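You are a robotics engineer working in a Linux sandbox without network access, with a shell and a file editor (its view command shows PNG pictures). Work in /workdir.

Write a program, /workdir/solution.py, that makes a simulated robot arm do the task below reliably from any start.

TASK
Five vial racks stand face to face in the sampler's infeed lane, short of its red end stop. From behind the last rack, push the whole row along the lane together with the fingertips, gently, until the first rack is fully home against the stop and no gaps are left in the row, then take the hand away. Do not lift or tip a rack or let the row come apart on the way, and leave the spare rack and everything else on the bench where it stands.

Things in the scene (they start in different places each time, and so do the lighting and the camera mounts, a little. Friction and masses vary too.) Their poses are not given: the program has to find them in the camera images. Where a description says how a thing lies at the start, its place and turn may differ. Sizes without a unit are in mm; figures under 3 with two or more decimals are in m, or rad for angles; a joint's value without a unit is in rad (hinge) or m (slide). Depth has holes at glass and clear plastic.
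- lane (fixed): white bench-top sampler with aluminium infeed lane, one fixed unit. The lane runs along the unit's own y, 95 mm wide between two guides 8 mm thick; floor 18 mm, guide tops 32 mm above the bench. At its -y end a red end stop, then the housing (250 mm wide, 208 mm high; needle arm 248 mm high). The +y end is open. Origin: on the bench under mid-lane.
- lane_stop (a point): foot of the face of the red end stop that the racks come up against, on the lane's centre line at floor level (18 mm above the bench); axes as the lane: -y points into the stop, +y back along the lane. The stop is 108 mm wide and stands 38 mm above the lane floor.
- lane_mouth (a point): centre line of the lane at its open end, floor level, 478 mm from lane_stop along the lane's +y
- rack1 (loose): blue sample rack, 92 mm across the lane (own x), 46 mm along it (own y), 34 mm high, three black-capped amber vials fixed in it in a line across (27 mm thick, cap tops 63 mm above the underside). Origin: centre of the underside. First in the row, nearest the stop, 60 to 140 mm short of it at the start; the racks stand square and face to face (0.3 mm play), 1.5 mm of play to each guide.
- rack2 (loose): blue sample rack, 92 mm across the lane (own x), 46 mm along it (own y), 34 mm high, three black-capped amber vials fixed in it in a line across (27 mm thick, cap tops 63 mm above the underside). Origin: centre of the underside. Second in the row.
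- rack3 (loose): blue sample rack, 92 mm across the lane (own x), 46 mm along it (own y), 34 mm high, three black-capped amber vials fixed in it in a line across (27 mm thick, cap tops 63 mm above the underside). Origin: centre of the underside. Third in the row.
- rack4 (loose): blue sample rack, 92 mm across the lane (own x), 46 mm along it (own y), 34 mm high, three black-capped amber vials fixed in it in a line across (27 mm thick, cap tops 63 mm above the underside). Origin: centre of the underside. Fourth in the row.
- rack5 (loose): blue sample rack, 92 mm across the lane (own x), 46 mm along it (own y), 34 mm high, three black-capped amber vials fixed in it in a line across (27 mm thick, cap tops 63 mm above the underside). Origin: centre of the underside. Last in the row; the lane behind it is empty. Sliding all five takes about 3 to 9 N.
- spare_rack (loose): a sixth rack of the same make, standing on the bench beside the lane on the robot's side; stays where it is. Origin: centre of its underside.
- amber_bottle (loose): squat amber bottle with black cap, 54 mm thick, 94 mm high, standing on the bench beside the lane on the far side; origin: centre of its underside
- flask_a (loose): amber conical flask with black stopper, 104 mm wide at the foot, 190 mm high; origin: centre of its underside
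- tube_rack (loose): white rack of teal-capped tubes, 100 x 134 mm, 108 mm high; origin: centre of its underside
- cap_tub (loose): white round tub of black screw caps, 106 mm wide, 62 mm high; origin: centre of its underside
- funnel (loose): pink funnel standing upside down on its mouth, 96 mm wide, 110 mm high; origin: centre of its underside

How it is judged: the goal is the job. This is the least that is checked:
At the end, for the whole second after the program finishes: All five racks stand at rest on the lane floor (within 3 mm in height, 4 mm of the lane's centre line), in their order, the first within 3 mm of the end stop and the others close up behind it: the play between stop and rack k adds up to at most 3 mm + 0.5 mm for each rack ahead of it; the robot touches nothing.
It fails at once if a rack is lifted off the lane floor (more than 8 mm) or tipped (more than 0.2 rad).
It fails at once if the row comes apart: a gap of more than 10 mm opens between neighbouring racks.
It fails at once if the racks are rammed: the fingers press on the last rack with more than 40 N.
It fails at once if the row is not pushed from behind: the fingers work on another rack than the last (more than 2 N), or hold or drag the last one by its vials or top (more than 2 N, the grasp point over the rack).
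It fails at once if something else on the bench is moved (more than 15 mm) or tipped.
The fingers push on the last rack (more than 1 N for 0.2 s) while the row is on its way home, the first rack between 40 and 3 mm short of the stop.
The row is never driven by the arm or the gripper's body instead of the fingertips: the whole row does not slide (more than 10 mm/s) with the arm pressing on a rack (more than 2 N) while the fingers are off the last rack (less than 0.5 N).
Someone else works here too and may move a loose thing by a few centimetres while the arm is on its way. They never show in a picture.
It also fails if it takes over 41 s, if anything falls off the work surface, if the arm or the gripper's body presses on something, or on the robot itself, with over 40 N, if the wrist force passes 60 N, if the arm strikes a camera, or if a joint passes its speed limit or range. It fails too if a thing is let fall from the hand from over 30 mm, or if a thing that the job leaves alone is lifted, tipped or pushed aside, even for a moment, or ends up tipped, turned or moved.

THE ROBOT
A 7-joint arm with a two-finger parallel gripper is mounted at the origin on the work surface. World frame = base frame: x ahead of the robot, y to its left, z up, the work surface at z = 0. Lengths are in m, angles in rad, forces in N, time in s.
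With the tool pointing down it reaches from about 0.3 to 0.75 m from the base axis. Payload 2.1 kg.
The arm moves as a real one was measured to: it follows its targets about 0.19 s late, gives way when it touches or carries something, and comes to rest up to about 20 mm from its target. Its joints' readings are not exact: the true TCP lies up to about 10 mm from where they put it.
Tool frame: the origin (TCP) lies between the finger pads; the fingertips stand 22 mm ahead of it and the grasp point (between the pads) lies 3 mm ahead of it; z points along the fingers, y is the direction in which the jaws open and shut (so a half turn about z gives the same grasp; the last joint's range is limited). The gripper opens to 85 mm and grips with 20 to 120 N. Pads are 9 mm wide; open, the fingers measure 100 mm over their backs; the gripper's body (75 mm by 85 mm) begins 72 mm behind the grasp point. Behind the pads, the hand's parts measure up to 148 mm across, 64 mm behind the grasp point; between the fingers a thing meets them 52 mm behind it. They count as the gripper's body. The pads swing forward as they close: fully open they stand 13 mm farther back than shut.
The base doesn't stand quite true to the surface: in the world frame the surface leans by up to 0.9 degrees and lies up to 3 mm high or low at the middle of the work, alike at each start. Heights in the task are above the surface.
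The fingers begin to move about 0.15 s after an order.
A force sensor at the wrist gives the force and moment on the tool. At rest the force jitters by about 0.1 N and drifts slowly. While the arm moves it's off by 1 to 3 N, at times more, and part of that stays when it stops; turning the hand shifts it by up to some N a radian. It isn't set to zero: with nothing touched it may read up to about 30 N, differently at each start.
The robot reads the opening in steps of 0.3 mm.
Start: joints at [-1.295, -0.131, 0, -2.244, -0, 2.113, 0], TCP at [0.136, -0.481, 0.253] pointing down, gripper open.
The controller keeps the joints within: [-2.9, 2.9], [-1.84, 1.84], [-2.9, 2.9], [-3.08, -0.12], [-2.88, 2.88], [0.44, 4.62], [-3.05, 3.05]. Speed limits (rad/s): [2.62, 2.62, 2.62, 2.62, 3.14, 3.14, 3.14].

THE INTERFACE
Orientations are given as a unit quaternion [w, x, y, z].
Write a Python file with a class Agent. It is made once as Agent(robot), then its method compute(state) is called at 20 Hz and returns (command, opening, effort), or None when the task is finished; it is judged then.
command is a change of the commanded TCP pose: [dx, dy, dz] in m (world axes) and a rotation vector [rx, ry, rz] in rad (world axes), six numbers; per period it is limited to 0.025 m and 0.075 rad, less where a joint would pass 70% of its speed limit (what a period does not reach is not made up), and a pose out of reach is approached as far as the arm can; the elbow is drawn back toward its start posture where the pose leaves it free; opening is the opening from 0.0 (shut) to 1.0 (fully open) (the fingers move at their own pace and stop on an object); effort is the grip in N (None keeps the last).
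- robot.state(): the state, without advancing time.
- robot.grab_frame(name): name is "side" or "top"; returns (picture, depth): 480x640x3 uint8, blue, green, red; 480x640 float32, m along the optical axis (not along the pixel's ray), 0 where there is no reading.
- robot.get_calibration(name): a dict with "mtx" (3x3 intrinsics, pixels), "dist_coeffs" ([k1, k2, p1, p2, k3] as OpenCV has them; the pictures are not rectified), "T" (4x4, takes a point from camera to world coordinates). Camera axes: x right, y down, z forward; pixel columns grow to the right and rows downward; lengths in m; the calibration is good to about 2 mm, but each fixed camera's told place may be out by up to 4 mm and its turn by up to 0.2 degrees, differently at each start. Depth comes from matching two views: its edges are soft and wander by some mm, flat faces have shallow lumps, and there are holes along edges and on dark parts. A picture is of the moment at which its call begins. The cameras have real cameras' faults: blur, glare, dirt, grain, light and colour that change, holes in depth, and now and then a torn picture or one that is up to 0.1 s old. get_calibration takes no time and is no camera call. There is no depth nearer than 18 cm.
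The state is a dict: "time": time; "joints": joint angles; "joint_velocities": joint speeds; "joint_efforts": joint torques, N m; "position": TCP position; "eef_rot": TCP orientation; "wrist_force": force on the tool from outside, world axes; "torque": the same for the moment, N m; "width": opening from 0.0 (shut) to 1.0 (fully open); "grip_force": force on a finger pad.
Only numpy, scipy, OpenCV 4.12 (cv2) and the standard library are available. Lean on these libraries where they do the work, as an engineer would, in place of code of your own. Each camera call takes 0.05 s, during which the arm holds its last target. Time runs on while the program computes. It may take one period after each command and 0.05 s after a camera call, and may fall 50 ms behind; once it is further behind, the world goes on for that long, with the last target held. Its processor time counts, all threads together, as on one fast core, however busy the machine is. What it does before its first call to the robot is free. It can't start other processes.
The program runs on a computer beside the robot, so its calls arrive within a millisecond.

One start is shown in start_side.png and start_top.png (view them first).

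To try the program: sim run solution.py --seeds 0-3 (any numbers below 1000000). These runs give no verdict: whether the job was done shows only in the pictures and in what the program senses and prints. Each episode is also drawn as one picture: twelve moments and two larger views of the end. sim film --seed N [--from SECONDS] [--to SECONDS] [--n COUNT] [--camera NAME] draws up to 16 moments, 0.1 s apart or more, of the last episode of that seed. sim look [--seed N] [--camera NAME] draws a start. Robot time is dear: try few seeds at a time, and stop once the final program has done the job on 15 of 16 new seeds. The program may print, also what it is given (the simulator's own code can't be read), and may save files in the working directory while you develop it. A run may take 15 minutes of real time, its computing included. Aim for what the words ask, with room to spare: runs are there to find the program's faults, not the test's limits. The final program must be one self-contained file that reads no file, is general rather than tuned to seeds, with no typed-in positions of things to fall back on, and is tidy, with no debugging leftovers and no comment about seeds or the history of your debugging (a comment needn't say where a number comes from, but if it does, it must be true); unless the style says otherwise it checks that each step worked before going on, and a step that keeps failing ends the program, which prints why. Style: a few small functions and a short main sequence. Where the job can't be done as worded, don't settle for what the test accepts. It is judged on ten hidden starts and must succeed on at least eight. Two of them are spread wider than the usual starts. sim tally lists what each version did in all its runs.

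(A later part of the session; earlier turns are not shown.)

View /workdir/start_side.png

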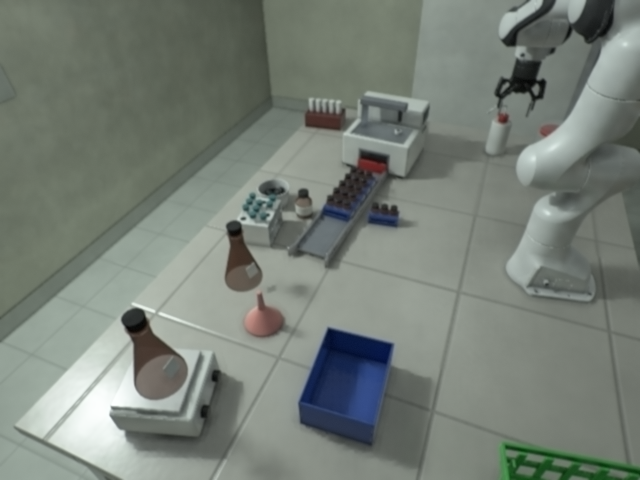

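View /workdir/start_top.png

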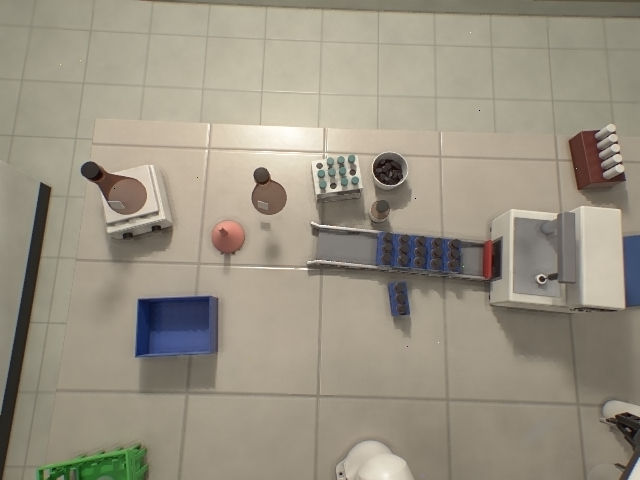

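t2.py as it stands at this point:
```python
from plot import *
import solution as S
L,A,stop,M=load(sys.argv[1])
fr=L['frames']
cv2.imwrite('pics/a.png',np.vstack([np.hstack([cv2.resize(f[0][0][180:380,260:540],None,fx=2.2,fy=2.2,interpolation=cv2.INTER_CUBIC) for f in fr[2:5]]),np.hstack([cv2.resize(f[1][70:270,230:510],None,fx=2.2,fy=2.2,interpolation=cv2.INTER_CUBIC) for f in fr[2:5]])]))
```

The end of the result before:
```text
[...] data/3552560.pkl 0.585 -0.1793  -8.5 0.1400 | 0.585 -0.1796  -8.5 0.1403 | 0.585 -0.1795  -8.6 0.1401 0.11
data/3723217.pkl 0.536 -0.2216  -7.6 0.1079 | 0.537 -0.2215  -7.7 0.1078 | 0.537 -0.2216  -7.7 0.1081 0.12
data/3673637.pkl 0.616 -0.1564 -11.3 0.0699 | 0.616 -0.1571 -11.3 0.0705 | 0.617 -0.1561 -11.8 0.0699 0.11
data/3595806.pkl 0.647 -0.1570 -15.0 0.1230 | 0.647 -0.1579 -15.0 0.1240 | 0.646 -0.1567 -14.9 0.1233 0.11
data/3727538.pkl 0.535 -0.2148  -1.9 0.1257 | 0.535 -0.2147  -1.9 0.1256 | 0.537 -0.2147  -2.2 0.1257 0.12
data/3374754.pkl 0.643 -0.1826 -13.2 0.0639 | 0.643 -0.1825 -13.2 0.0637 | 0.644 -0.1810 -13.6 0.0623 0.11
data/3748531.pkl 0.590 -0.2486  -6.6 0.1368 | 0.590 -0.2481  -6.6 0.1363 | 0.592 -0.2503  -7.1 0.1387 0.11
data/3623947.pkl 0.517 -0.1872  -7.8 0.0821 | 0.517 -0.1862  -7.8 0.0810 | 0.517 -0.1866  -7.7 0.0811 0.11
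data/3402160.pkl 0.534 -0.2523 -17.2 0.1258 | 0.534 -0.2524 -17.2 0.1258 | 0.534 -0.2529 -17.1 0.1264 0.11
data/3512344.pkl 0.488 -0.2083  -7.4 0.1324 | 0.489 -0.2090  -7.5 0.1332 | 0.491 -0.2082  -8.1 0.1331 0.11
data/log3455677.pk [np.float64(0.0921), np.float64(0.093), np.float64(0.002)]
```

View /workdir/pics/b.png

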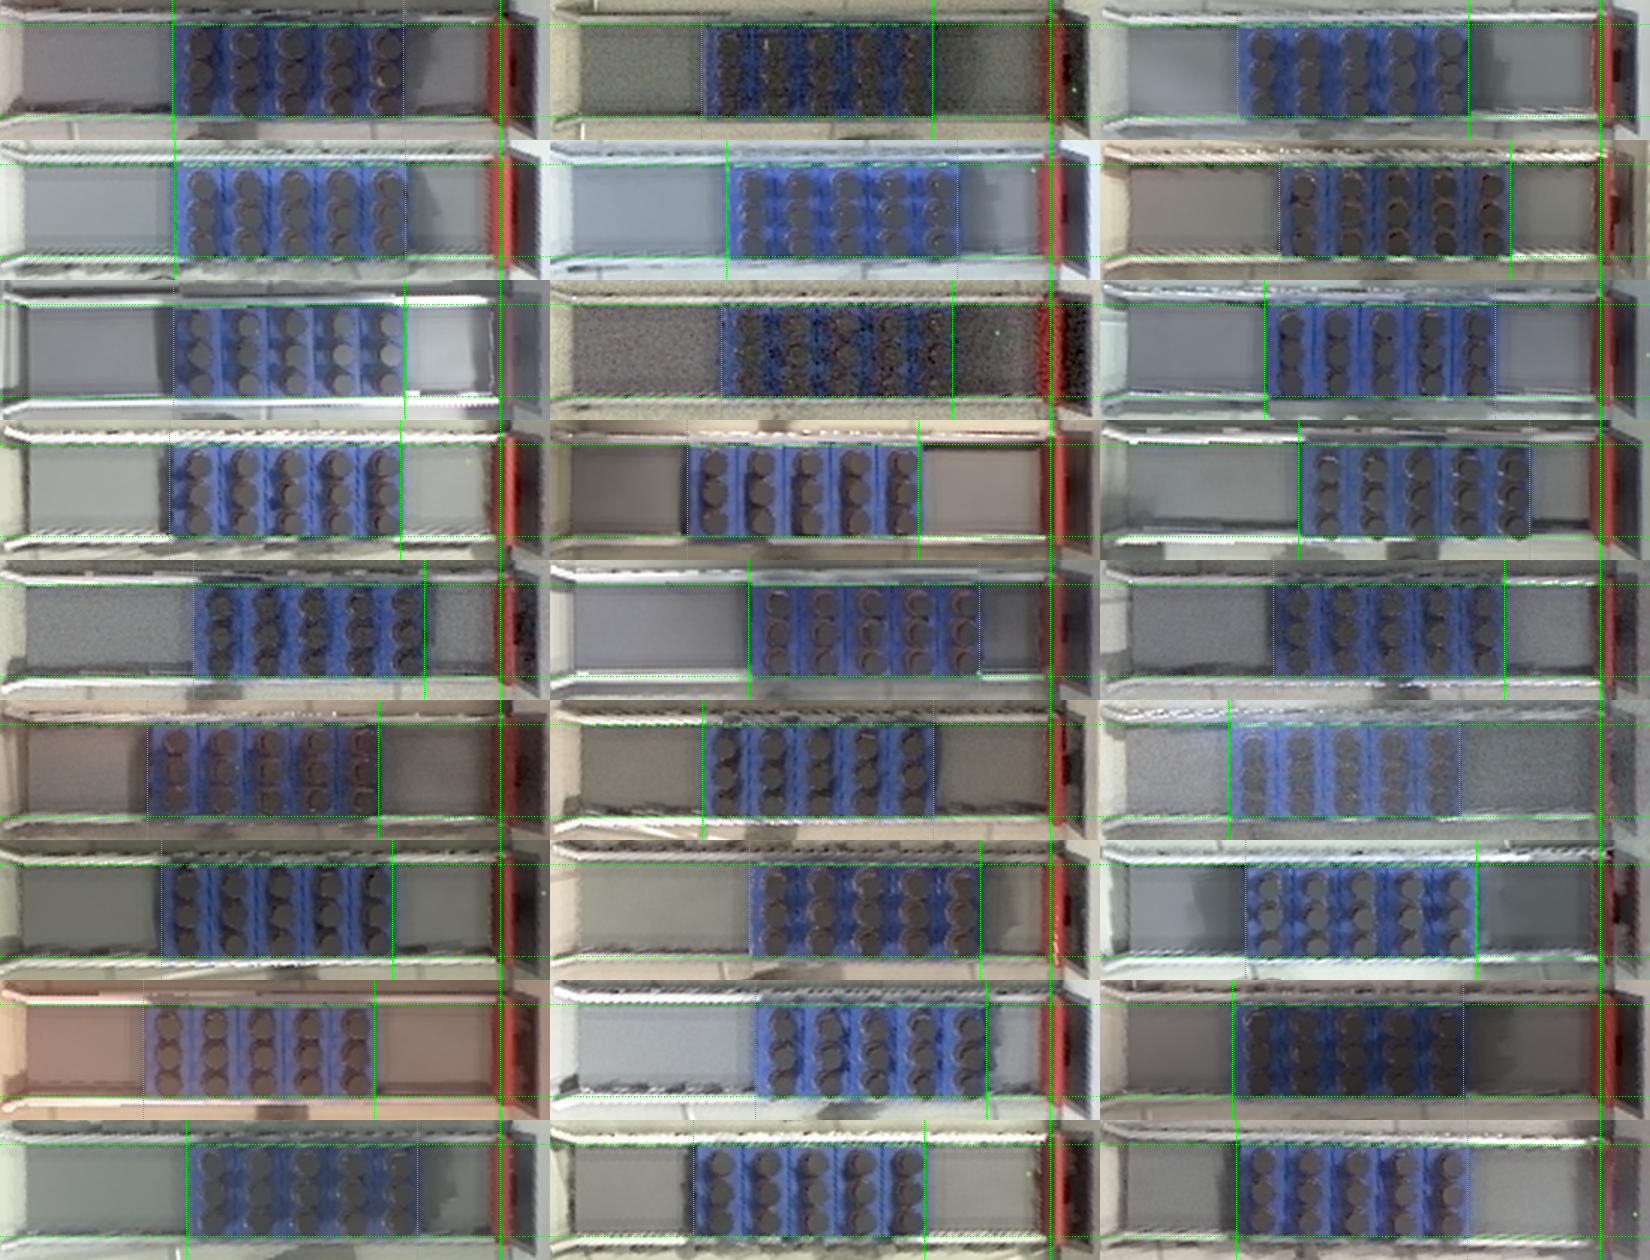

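```bash
cd /workdir; sim run solution.py --seeds 102 | grep -v drawn; sim run solution.py --seeds 204 | grep -v drawn
```

```text
seed 102: ran (24.48 s, 0.13 s of it while the program computed)
  peaks (forces smoothed over 0.04 s; joint_speed as a share of its limit): {'wrist_N': 14.06, 'joint_speed': 0.31}
  printed:
    The row is home: the stop was felt, and the gap seen is -2.1 mm.
1 run
seed 204: ran (23.26 s, 0.26 s of it while the program computed)
  peaks (forces smoothed over 0.04 s; joint_speed as a share of its limit): {'wrist_N': 14.05, 'joint_speed': 0.44}
  printed:
    The row is home: the stop was felt, and the gap seen is -1.5 mm.
1 run
```

```bash
cd /workdir; sim run solution.py --seeds 300-307
```

```text
seed 300: ran (25.81 s, 0.16 s of it while the program computed)
  peaks (forces smoothed over 0.04 s; joint_speed as a share of its limit): {'wrist_N': 14.19, 'joint_speed': 0.33}
  printed:
    The row is home: the stop was felt, and the gap seen is 0.7 mm.
seed 301: ran (24.92 s, 0.28 s of it while the program computed)
  peaks (forces smoothed over 0.04 s; joint_speed as a share of its limit): {'wrist_N': 14.06, 'joint_speed': 0.42}
  printed:
    The row is home: the stop was felt, and the gap seen is -1.4 mm.
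seed 302: ran (23.89 s, 0.14 s of it while the program computed)
  peaks (forces smoothed over 0.04 s; joint_speed as a share of its limit): {'wrist_N': 13.69, 'joint_speed': 0.58}
  printed:
    The row is home: the stop was felt, and the gap seen is -2.2 mm.
seed 303: ran (23.5 s, 0.3 s of it while the program computed)
  peaks (forces smoothed over 0.04 s; joint_speed as a share of its limit): {'wrist_N': 13.99, 'joint_speed': 0.46}
  printed:
    The row is home: the stop was felt, and the gap seen is -0.5 mm.
seed 304: ran (26.0 s, 0.25 s of it while the program computed)
  peaks (forces smoothed over 0.04 s; joint_speed as a share of its limit): {'wrist_N': 13.84, 'joint_speed': 0.35}
  printed:
    The row is home: the stop was felt, and the gap seen is -0.1 mm.
seed 305: ran (25.74 s, 0.19 s of it while the program computed)
  peaks (forces smoothed over 0.04 s; joint_speed as a share of its limit): {'wrist_N': 14.07, 'joint_speed': 0.37}
  printed:
    The row is home: the stop was felt, and the gap seen is -0.6 mm.
seed 306: ran (24.21 s, 0.21 s of it while the program computed)
  peaks (forces smoothed over 0.04 s; joint_speed as a share of its limit): {'wrist_N': 16.32, 'joint_speed': 0.32}
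  printed:
    The row is home: the stop was felt, and the gap seen is 2.1 mm.
seed 307: ran (23.69 s, 0.19 s of it while the program computed)
  peaks (forces smoothed over 0.04 s; joint_speed as a share of its limit): {'wrist_N': 13.43, 'joint_speed': 0.4}
  printed:
    The row is home: the stop was felt, and the gap seen is 0.9 mm.
seed 300 drawn, picture: /workdir/pics/film_50_300.png
seed 301 drawn, picture: /workdir/pics/film_50_301.png
seed 302 drawn, picture: /workdir/pics/film_50_302.png
seed 303 drawn, picture: /workdir/pics/film_50_303.png
seed 304 drawn, picture: /workdir/pics/film_50_304.png
seed 305 drawn, picture: /workdir/pics/film_50_305.png
seed 306 drawn, picture: /workdir/pics/film_50_306.png
seed 307 drawn, picture: /workdir/pics/film_50_307.png
8 run
```

View /workdir/pics/film_50_306.png

```bash
cd /workdir; sim run solution.py --seeds 308-315 | grep -v drawn; python3 - <<'E'
import cv2,glob,numpy as np
ims=[]
for s in range(300,316):
    im=cv2.imread(sorted(glob.glob('pics/film_*_%d.png'%s))[-1])[675:,:600][100:330,130:540].copy()
    cv2.putText(im,str(s),(5,18),0,.6,(0,255,255),2); ims.append(cv2.resize(im,None,fx=1.2,fy=1.2,interpolation=cv2.INTER_CUBIC))
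cv2.imwrite('pics/a.png',np.vstack([np.hstack(ims[i:i+4]) for i in range(0,16,4)]))
E
```

View /workdir/pics/a.png

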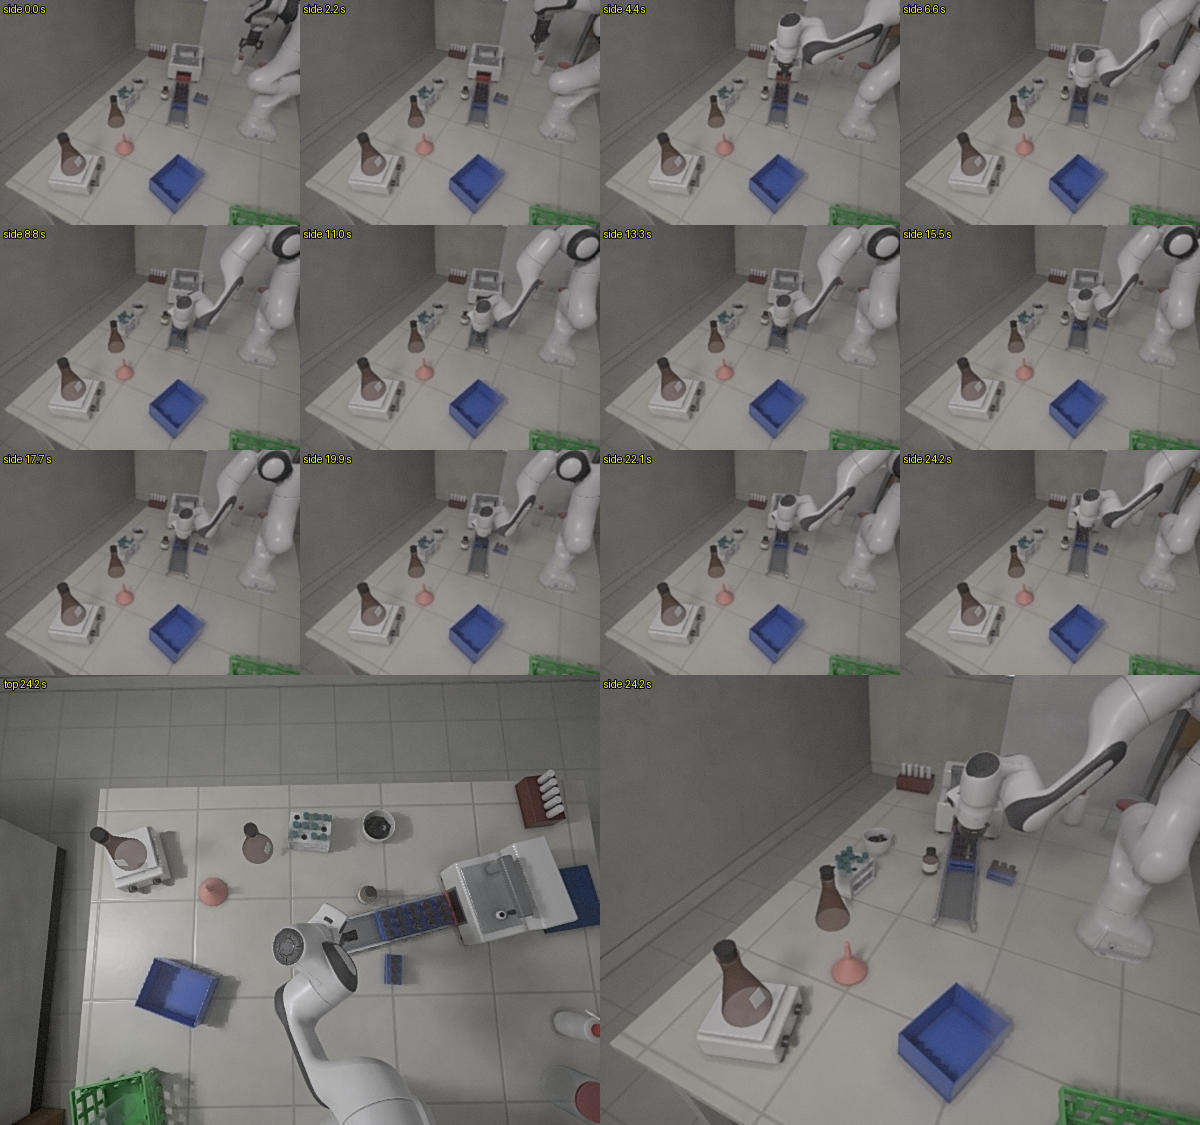

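```text
seed 308: ran (23.67 s, 0.23 s of it while the program computed)
  peaks (forces smoothed over 0.04 s; joint_speed as a share of its limit): {'wrist_N': 13.97, 'joint_speed': 0.38}
  printed:
    The row is home: the stop was felt, and the gap seen is 2.4 mm.
seed 309: ran (24.58 s, 0.23 s of it while the program computed)
  peaks (forces smoothed over 0.04 s; joint_speed as a share of its limit): {'wrist_N': 15.12, 'joint_speed': 0.32}
  printed:
    The row is home: the stop was felt, and the gap seen is 0.3 mm.
seed 310: ran (23.9 s, 0.3 s of it while the program computed)
  peaks (forces smoothed over 0.04 s; joint_speed as a share of its limit): {'wrist_N': 13.63, 'joint_speed': 0.55}
  printed:
    The row is home: the stop was felt, and the gap seen is 2.7 mm.
seed 311: ran (26.29 s, 0.14 s of it while the program computed)
  peaks (forces smoothed over 0.04 s; joint_speed as a share of its limit): {'wrist_N': 14.28, 'joint_speed': 0.54}
  printed:
    The row is home: the stop was felt, and the gap seen is -2.5 mm.
seed 312: ran (23.47 s, 0.27 s of it while the program computed)
  peaks (forces smoothed over 0.04 s; joint_speed as a share of its limit): {'wrist_N': 13.46, 'joint_speed': 0.42}
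  printed:
    The row is home: the stop was felt, and the gap seen is 1.1 mm.
seed 313: ran (23.67 s, 0.23 s of it while the program computed)
  peaks (forces smoothed over 0.04 s; joint_speed as a share of its limit): {'wrist_N': 14.0, 'joint_speed': 0.52}
  printed:
    The row is home: the stop was felt, and the gap seen is 0.7 mm.
seed 314: ran (22.89 s, 0.14 s of it while the program computed)
  peaks (forces smoothed over 0.04 s; joint_speed as a share of its limit): {'wrist_N': 13.4, 'joint_speed': 0.3}
  printed:
    The row is home: the stop was felt, and the gap seen is -0.5 mm.
seed 315: ran (25.12 s, 0.12 s of it while the program computed)
  peaks (forces smoothed over 0.04 s; joint_speed as a share of its limit): {'wrist_N': 15.45, 'joint_speed': 0.32}
  printed:
    The row is home: the stop was felt, and the gap seen is -0.1 mm.
8 run
```

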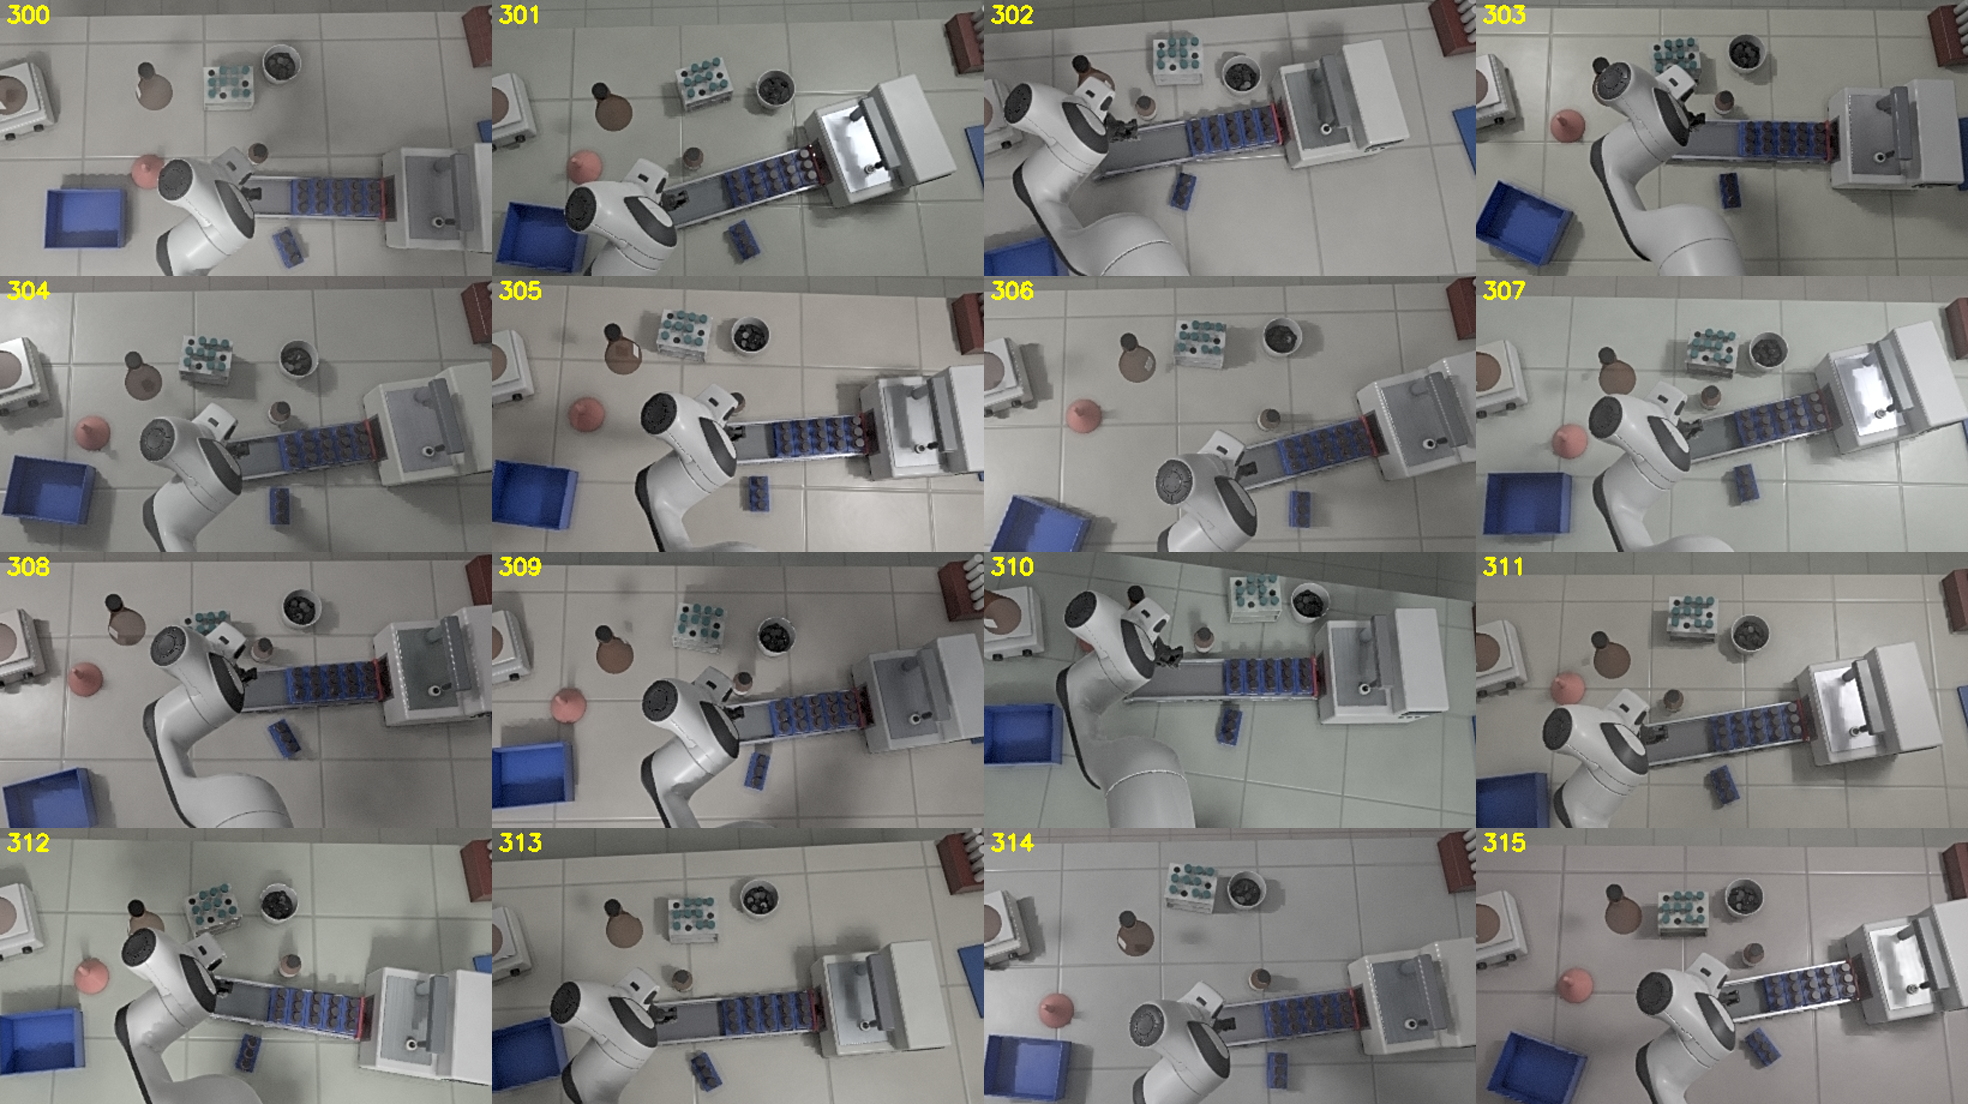

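```bash
cd /workdir; sim film --seed 310 --n 12 --camera side; sim tally; sed -n 44,185p solution.py; cp $(ls -t pics/*310*.png | head -1) pics/a.png
```

View /workdir/pics/a.png

```text
picture: /workdir/pics/part_0_310.png
version 1, cap.py: 6 runs, on seeds 0-5; peak wrist force 0 N, highest fall 0 mm, largest shift of a thing to be left alone 0 mm
version 2, dev.py: 2 runs, on seeds 0-1; peak wrist force 11 N, highest fall 0 mm, largest shift of a thing to be left alone 0 mm
version 3, dev.py: 4 runs, on seeds 1-4; peak wrist force 16 N, highest fall 0 mm, largest shift of a thing to be left alone 0 mm
version 4, dev.py: 1 runs, on seeds 5; peak wrist force 14 N, highest fall 0 mm, largest shift of a thing to be left alone 0 mm
version 5, solution.py: 6 runs, on seeds 100-105; peak wrist force 16 N, highest fall 0 mm, largest shift of a thing to be left alone 0 mm
version 6, cap.py: 21 runs, on seeds 102,200-219; peak wrist force 0 N, highest fall 0 mm, largest shift of a thing to be left alone 0 mm
version 7, solution.py as it stands: 18 runs, on seeds 102,204,300-315; peak wrist force 16 N, highest fall 0 mm, largest shift of a thing to be left alone 0 mm
LAST_RETRY_TIME = 29.0
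UP = np.array([0.0, 0.0, 1.0])

# stop: foot of the stop's face; back: unit vector from it along the lane floor.
Lane = namedtuple("Lane", "stop back")
View = namedtuple("View", "eye eye_height points height bench blueness redness low caps")


class Failure(Exception):
    """A step did not work."""


# ---------------------------------------------------------------- seeing

def fit_bench(points):
    """Coefficients of the bench plane z = a x + b y + c."""
    reach = np.hypot(points[:, 0], points[:, 1])
    points = points[(reach > 0.2) & (reach < 0.8)]
    design = np.column_stack([points[:, :2], np.ones(len(points))])
    plane = np.zeros(3)
    for band in (0.03, 0.012, 0.007):
        near = np.abs(points[:, 2] - design @ plane) < band
        plane = np.linalg.lstsq(design[near], points[near, 2], rcond=None)[0]
    return plane


def take_view(robot):
    """Per pixel of the top camera: where it is, its hue, and whether it is at lane or vial cap height."""
    pictures, depths = zip(*(robot.grab_frame("top") for _ in range(3)))
    picture, depth = np.median(pictures, axis=0), np.median(depths, axis=0)
    nearest = ndimage.distance_transform_edt(depth == 0, return_distances=False, return_indices=True)
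    depth = depth[tuple(nearest)]

    calibration = robot.get_calibration("top")
    pose = np.asarray(calibration["T"])
    pixels = np.indices(depth.shape, dtype=np.float32)[::-1].reshape(2, -1).T.copy()
    rays = cv2.undistortPoints(pixels[:, None], calibration["mtx"], calibration["dist_coeffs"])
    rays = cv2.convertPointsToHomogeneous(rays).reshape(*depth.shape, 3) @ pose[:3, :3].T
    eye = pose[:3, 3]
    points = eye + rays * depth[..., None]

    bench = fit_bench(points[::4, ::4].reshape(-1, 3))
    normal = np.array([-bench[0], -bench[1], 1.0])
    height = points @ normal - bench[2]

    white = np.median(picture[::4, ::4][np.abs(height[::4, ::4]) < 0.007], axis=0)
    b, g, r = np.moveaxis(cv2.GaussianBlur(picture + 1, (3, 3), 0) / white, -1, 0)
    low = (height > FLOOR_HEIGHT / 2) & (height < CAP_TOP + 0.02)
    caps = low & (height > CAP_TOP - 0.012)
    return View(eye, eye @ normal - bench[2], points, height, bench, (b - r) / (b + r), (r - g) / (r + g), low, caps)


def cut(view, mask, level=RACK_TOP):
    """Where the masked pixels' rays cross a height (xy); sharper at edges than depth is."""
    scale = (view.eye_height - level) / (view.eye_height - view.height[mask])
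    return (view.eye + (view.points[mask] - view.eye) * scale[:, None])[:, :2]


def blobs(mask, min_pixels):
    """Masks of the connected regions of a mask."""
    _, labels, stats, _ = cv2.connectedComponentsWithStats(mask.astype(np.uint8))
    large = np.flatnonzero(stats[:, cv2.CC_STAT_AREA] >= min_pixels)
    return [labels == label for label in large if label]


def rectangle(xy):
    """Centre, long axis, length and width of the least rectangle round the points."""
    corners = cv2.boxPoints(cv2.minAreaRect(xy.astype(np.float32))).astype(float)
    short, long = sorted((corners[1] - corners[0], corners[2] - corners[1]), key=np.linalg.norm)
    length = np.linalg.norm(long)
    return corners.mean(axis=0), long / length, length, np.linalg.norm(short)


def blue_part(view, region):
    """The pixels that are blue by the standard of their region, as glare can pale any colour."""
    region = region & view.low
    if not region.any():
        return region
    dull, vivid = np.percentile(view.blueness[region], [15, 90])
    return region & (view.blueness > dull + max(0.35 * (vivid - dull), 0.025))


def find_row(view):
    """Centre and long axis of the row: a partly blue block of the right size and height."""
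    raised = view.low & (view.height > RACK_TOP - 0.012)
    # The disc is wider than a single rack, so the spare one drops out.
    disc = cv2.getStructuringElement(cv2.MORPH_ELLIPSE, (21, 21))
    solid = cv2.morphologyEx(cv2.medianBlur(raised.astype(np.uint8), 5), cv2.MORPH_OPEN, disc)
    for blob in blobs(solid, 1200):
        blue = blue_part(view, ndimage.binary_dilation(blob, iterations=3))
        if blue[blob].mean() < 0.2 or view.caps[blob].mean() < 0.1:
            continue
        centre, axis, _, _ = rectangle(cut(view, blob))
        axes = np.column_stack([axis, [-axis[1], axis[0]]])
        local = (cut(view, blue | (view.caps & blob)) - centre) @ axes
        low, high = np.percentile(local, [1, 99], axis=0)
        if np.allclose(high - low, [ROW_LENGTH, ROW_WIDTH], atol=0.022):
            return centre + axes @ (low + high) / 2, axis
    raise Failure("the row of racks is not in sight")


def stop_candidates(view, row, axis):
    """(misfit in width, lane) for each reddish bar that stands across the row's line."""
    offset = view.points[..., :2] - row
    along, across = np.abs(offset @ axis), np.abs(offset @ [-axis[1], axis[0]])
    region = view.low & ~view.caps & (across < STOP_WIDTH) & (along > ROW_LENGTH / 2) & (along < LANE_LENGTH)
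    redness = view.redness - np.median(view.redness[region])
    for level in np.geomspace(0.3, 0.025, 10):
        for blob in blobs(region & (redness > level), 120):
            centre, bar, width, thickness = rectangle(cut(view, blob))
            back = (row - centre) / np.linalg.norm(row - centre)
            square = abs(back @ axis) > np.cos(0.15) and abs(back @ bar) < 0.25
            tall = np.percentile(view.height[blob], 90) > RACK_TOP - 0.012
            if square and tall and abs(width - STOP_WIDTH) < 0.025 and thickness < 0.05:
                face = blob & (view.height > FLOOR_HEIGHT + 0.012)
                foot = centre + back * np.percentile((view.points[face][:, :2] - centre) @ back, 98)
                stop = np.append(foot, view.bench @ np.append(foot, 1.0) + FLOOR_HEIGHT)
                yield abs(width - STOP_WIDTH), Lane(stop, np.append(back, view.bench[:2] @ back))


def find_lane(view):
    """The lane, from the row and the red stop that lies in line with it."""
    candidates = list(stop_candidates(view, *find_row(view)))
    if not candidates:
        raise Failure("the red stop is not in sight")
    return min(candidates, key=lambda candidate: candidate[0])[1]


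def find_gap(view, lane):
    """How far the row stands short of the stop."""
    offset = view.points - lane.stop
    along, across = offset @ lane.back, offset @ np.cross(lane.back, UP)
    inside = (np.abs(across) < ROW_WIDTH / 3) & (along > 0) & (along < LANE_LENGTH)
    blue = blue_part(view, inside) & (view.height > FLOOR_HEIGHT + 0.015)
    if blue.sum() < 200:
        raise Failure("the row of racks is not in sight")
    stripes = (cut(view, blue, (RACK_TOP + CAP_TOP) / 2) - lane.stop[:2]) @ lane.back[:2]
    rear = np.percentile(stripes, 99)
    # The first rack's vials can hide its front edge.
    front = np.percentile(along[blue | (inside & view.caps)], 1)
    if abs(rear - front - ROW_LENGTH) > 0.022:
        raise Failure(f"the row looks {1000 * (rear - front):.0f} mm long")
```

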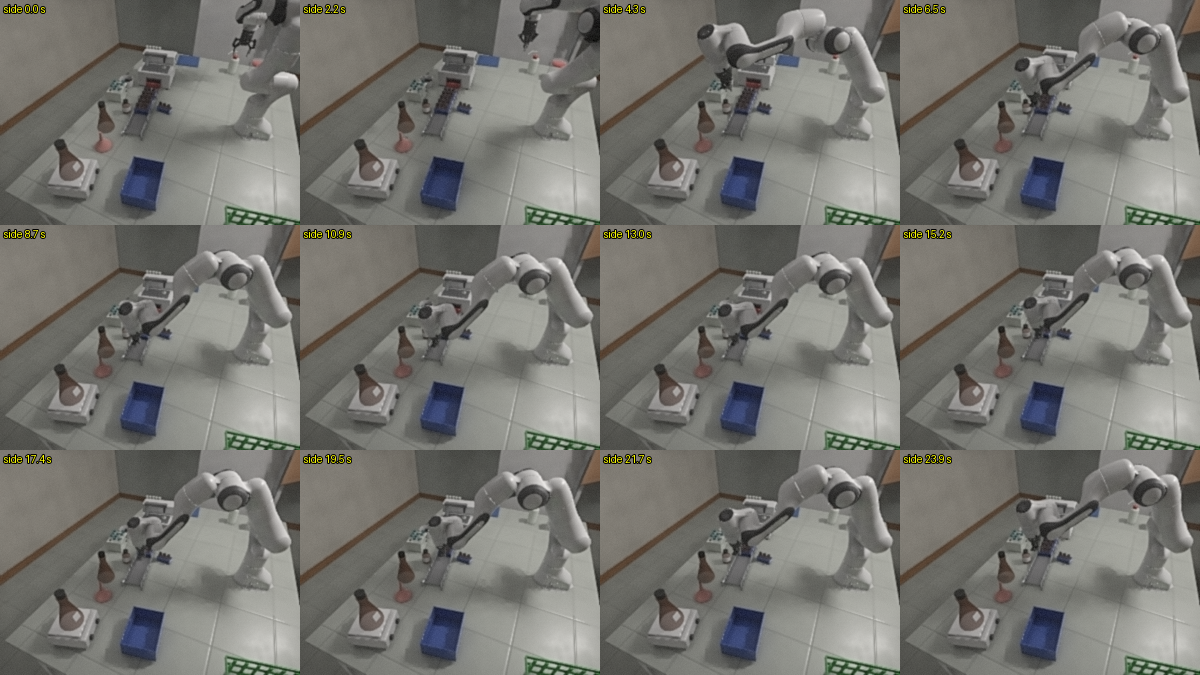

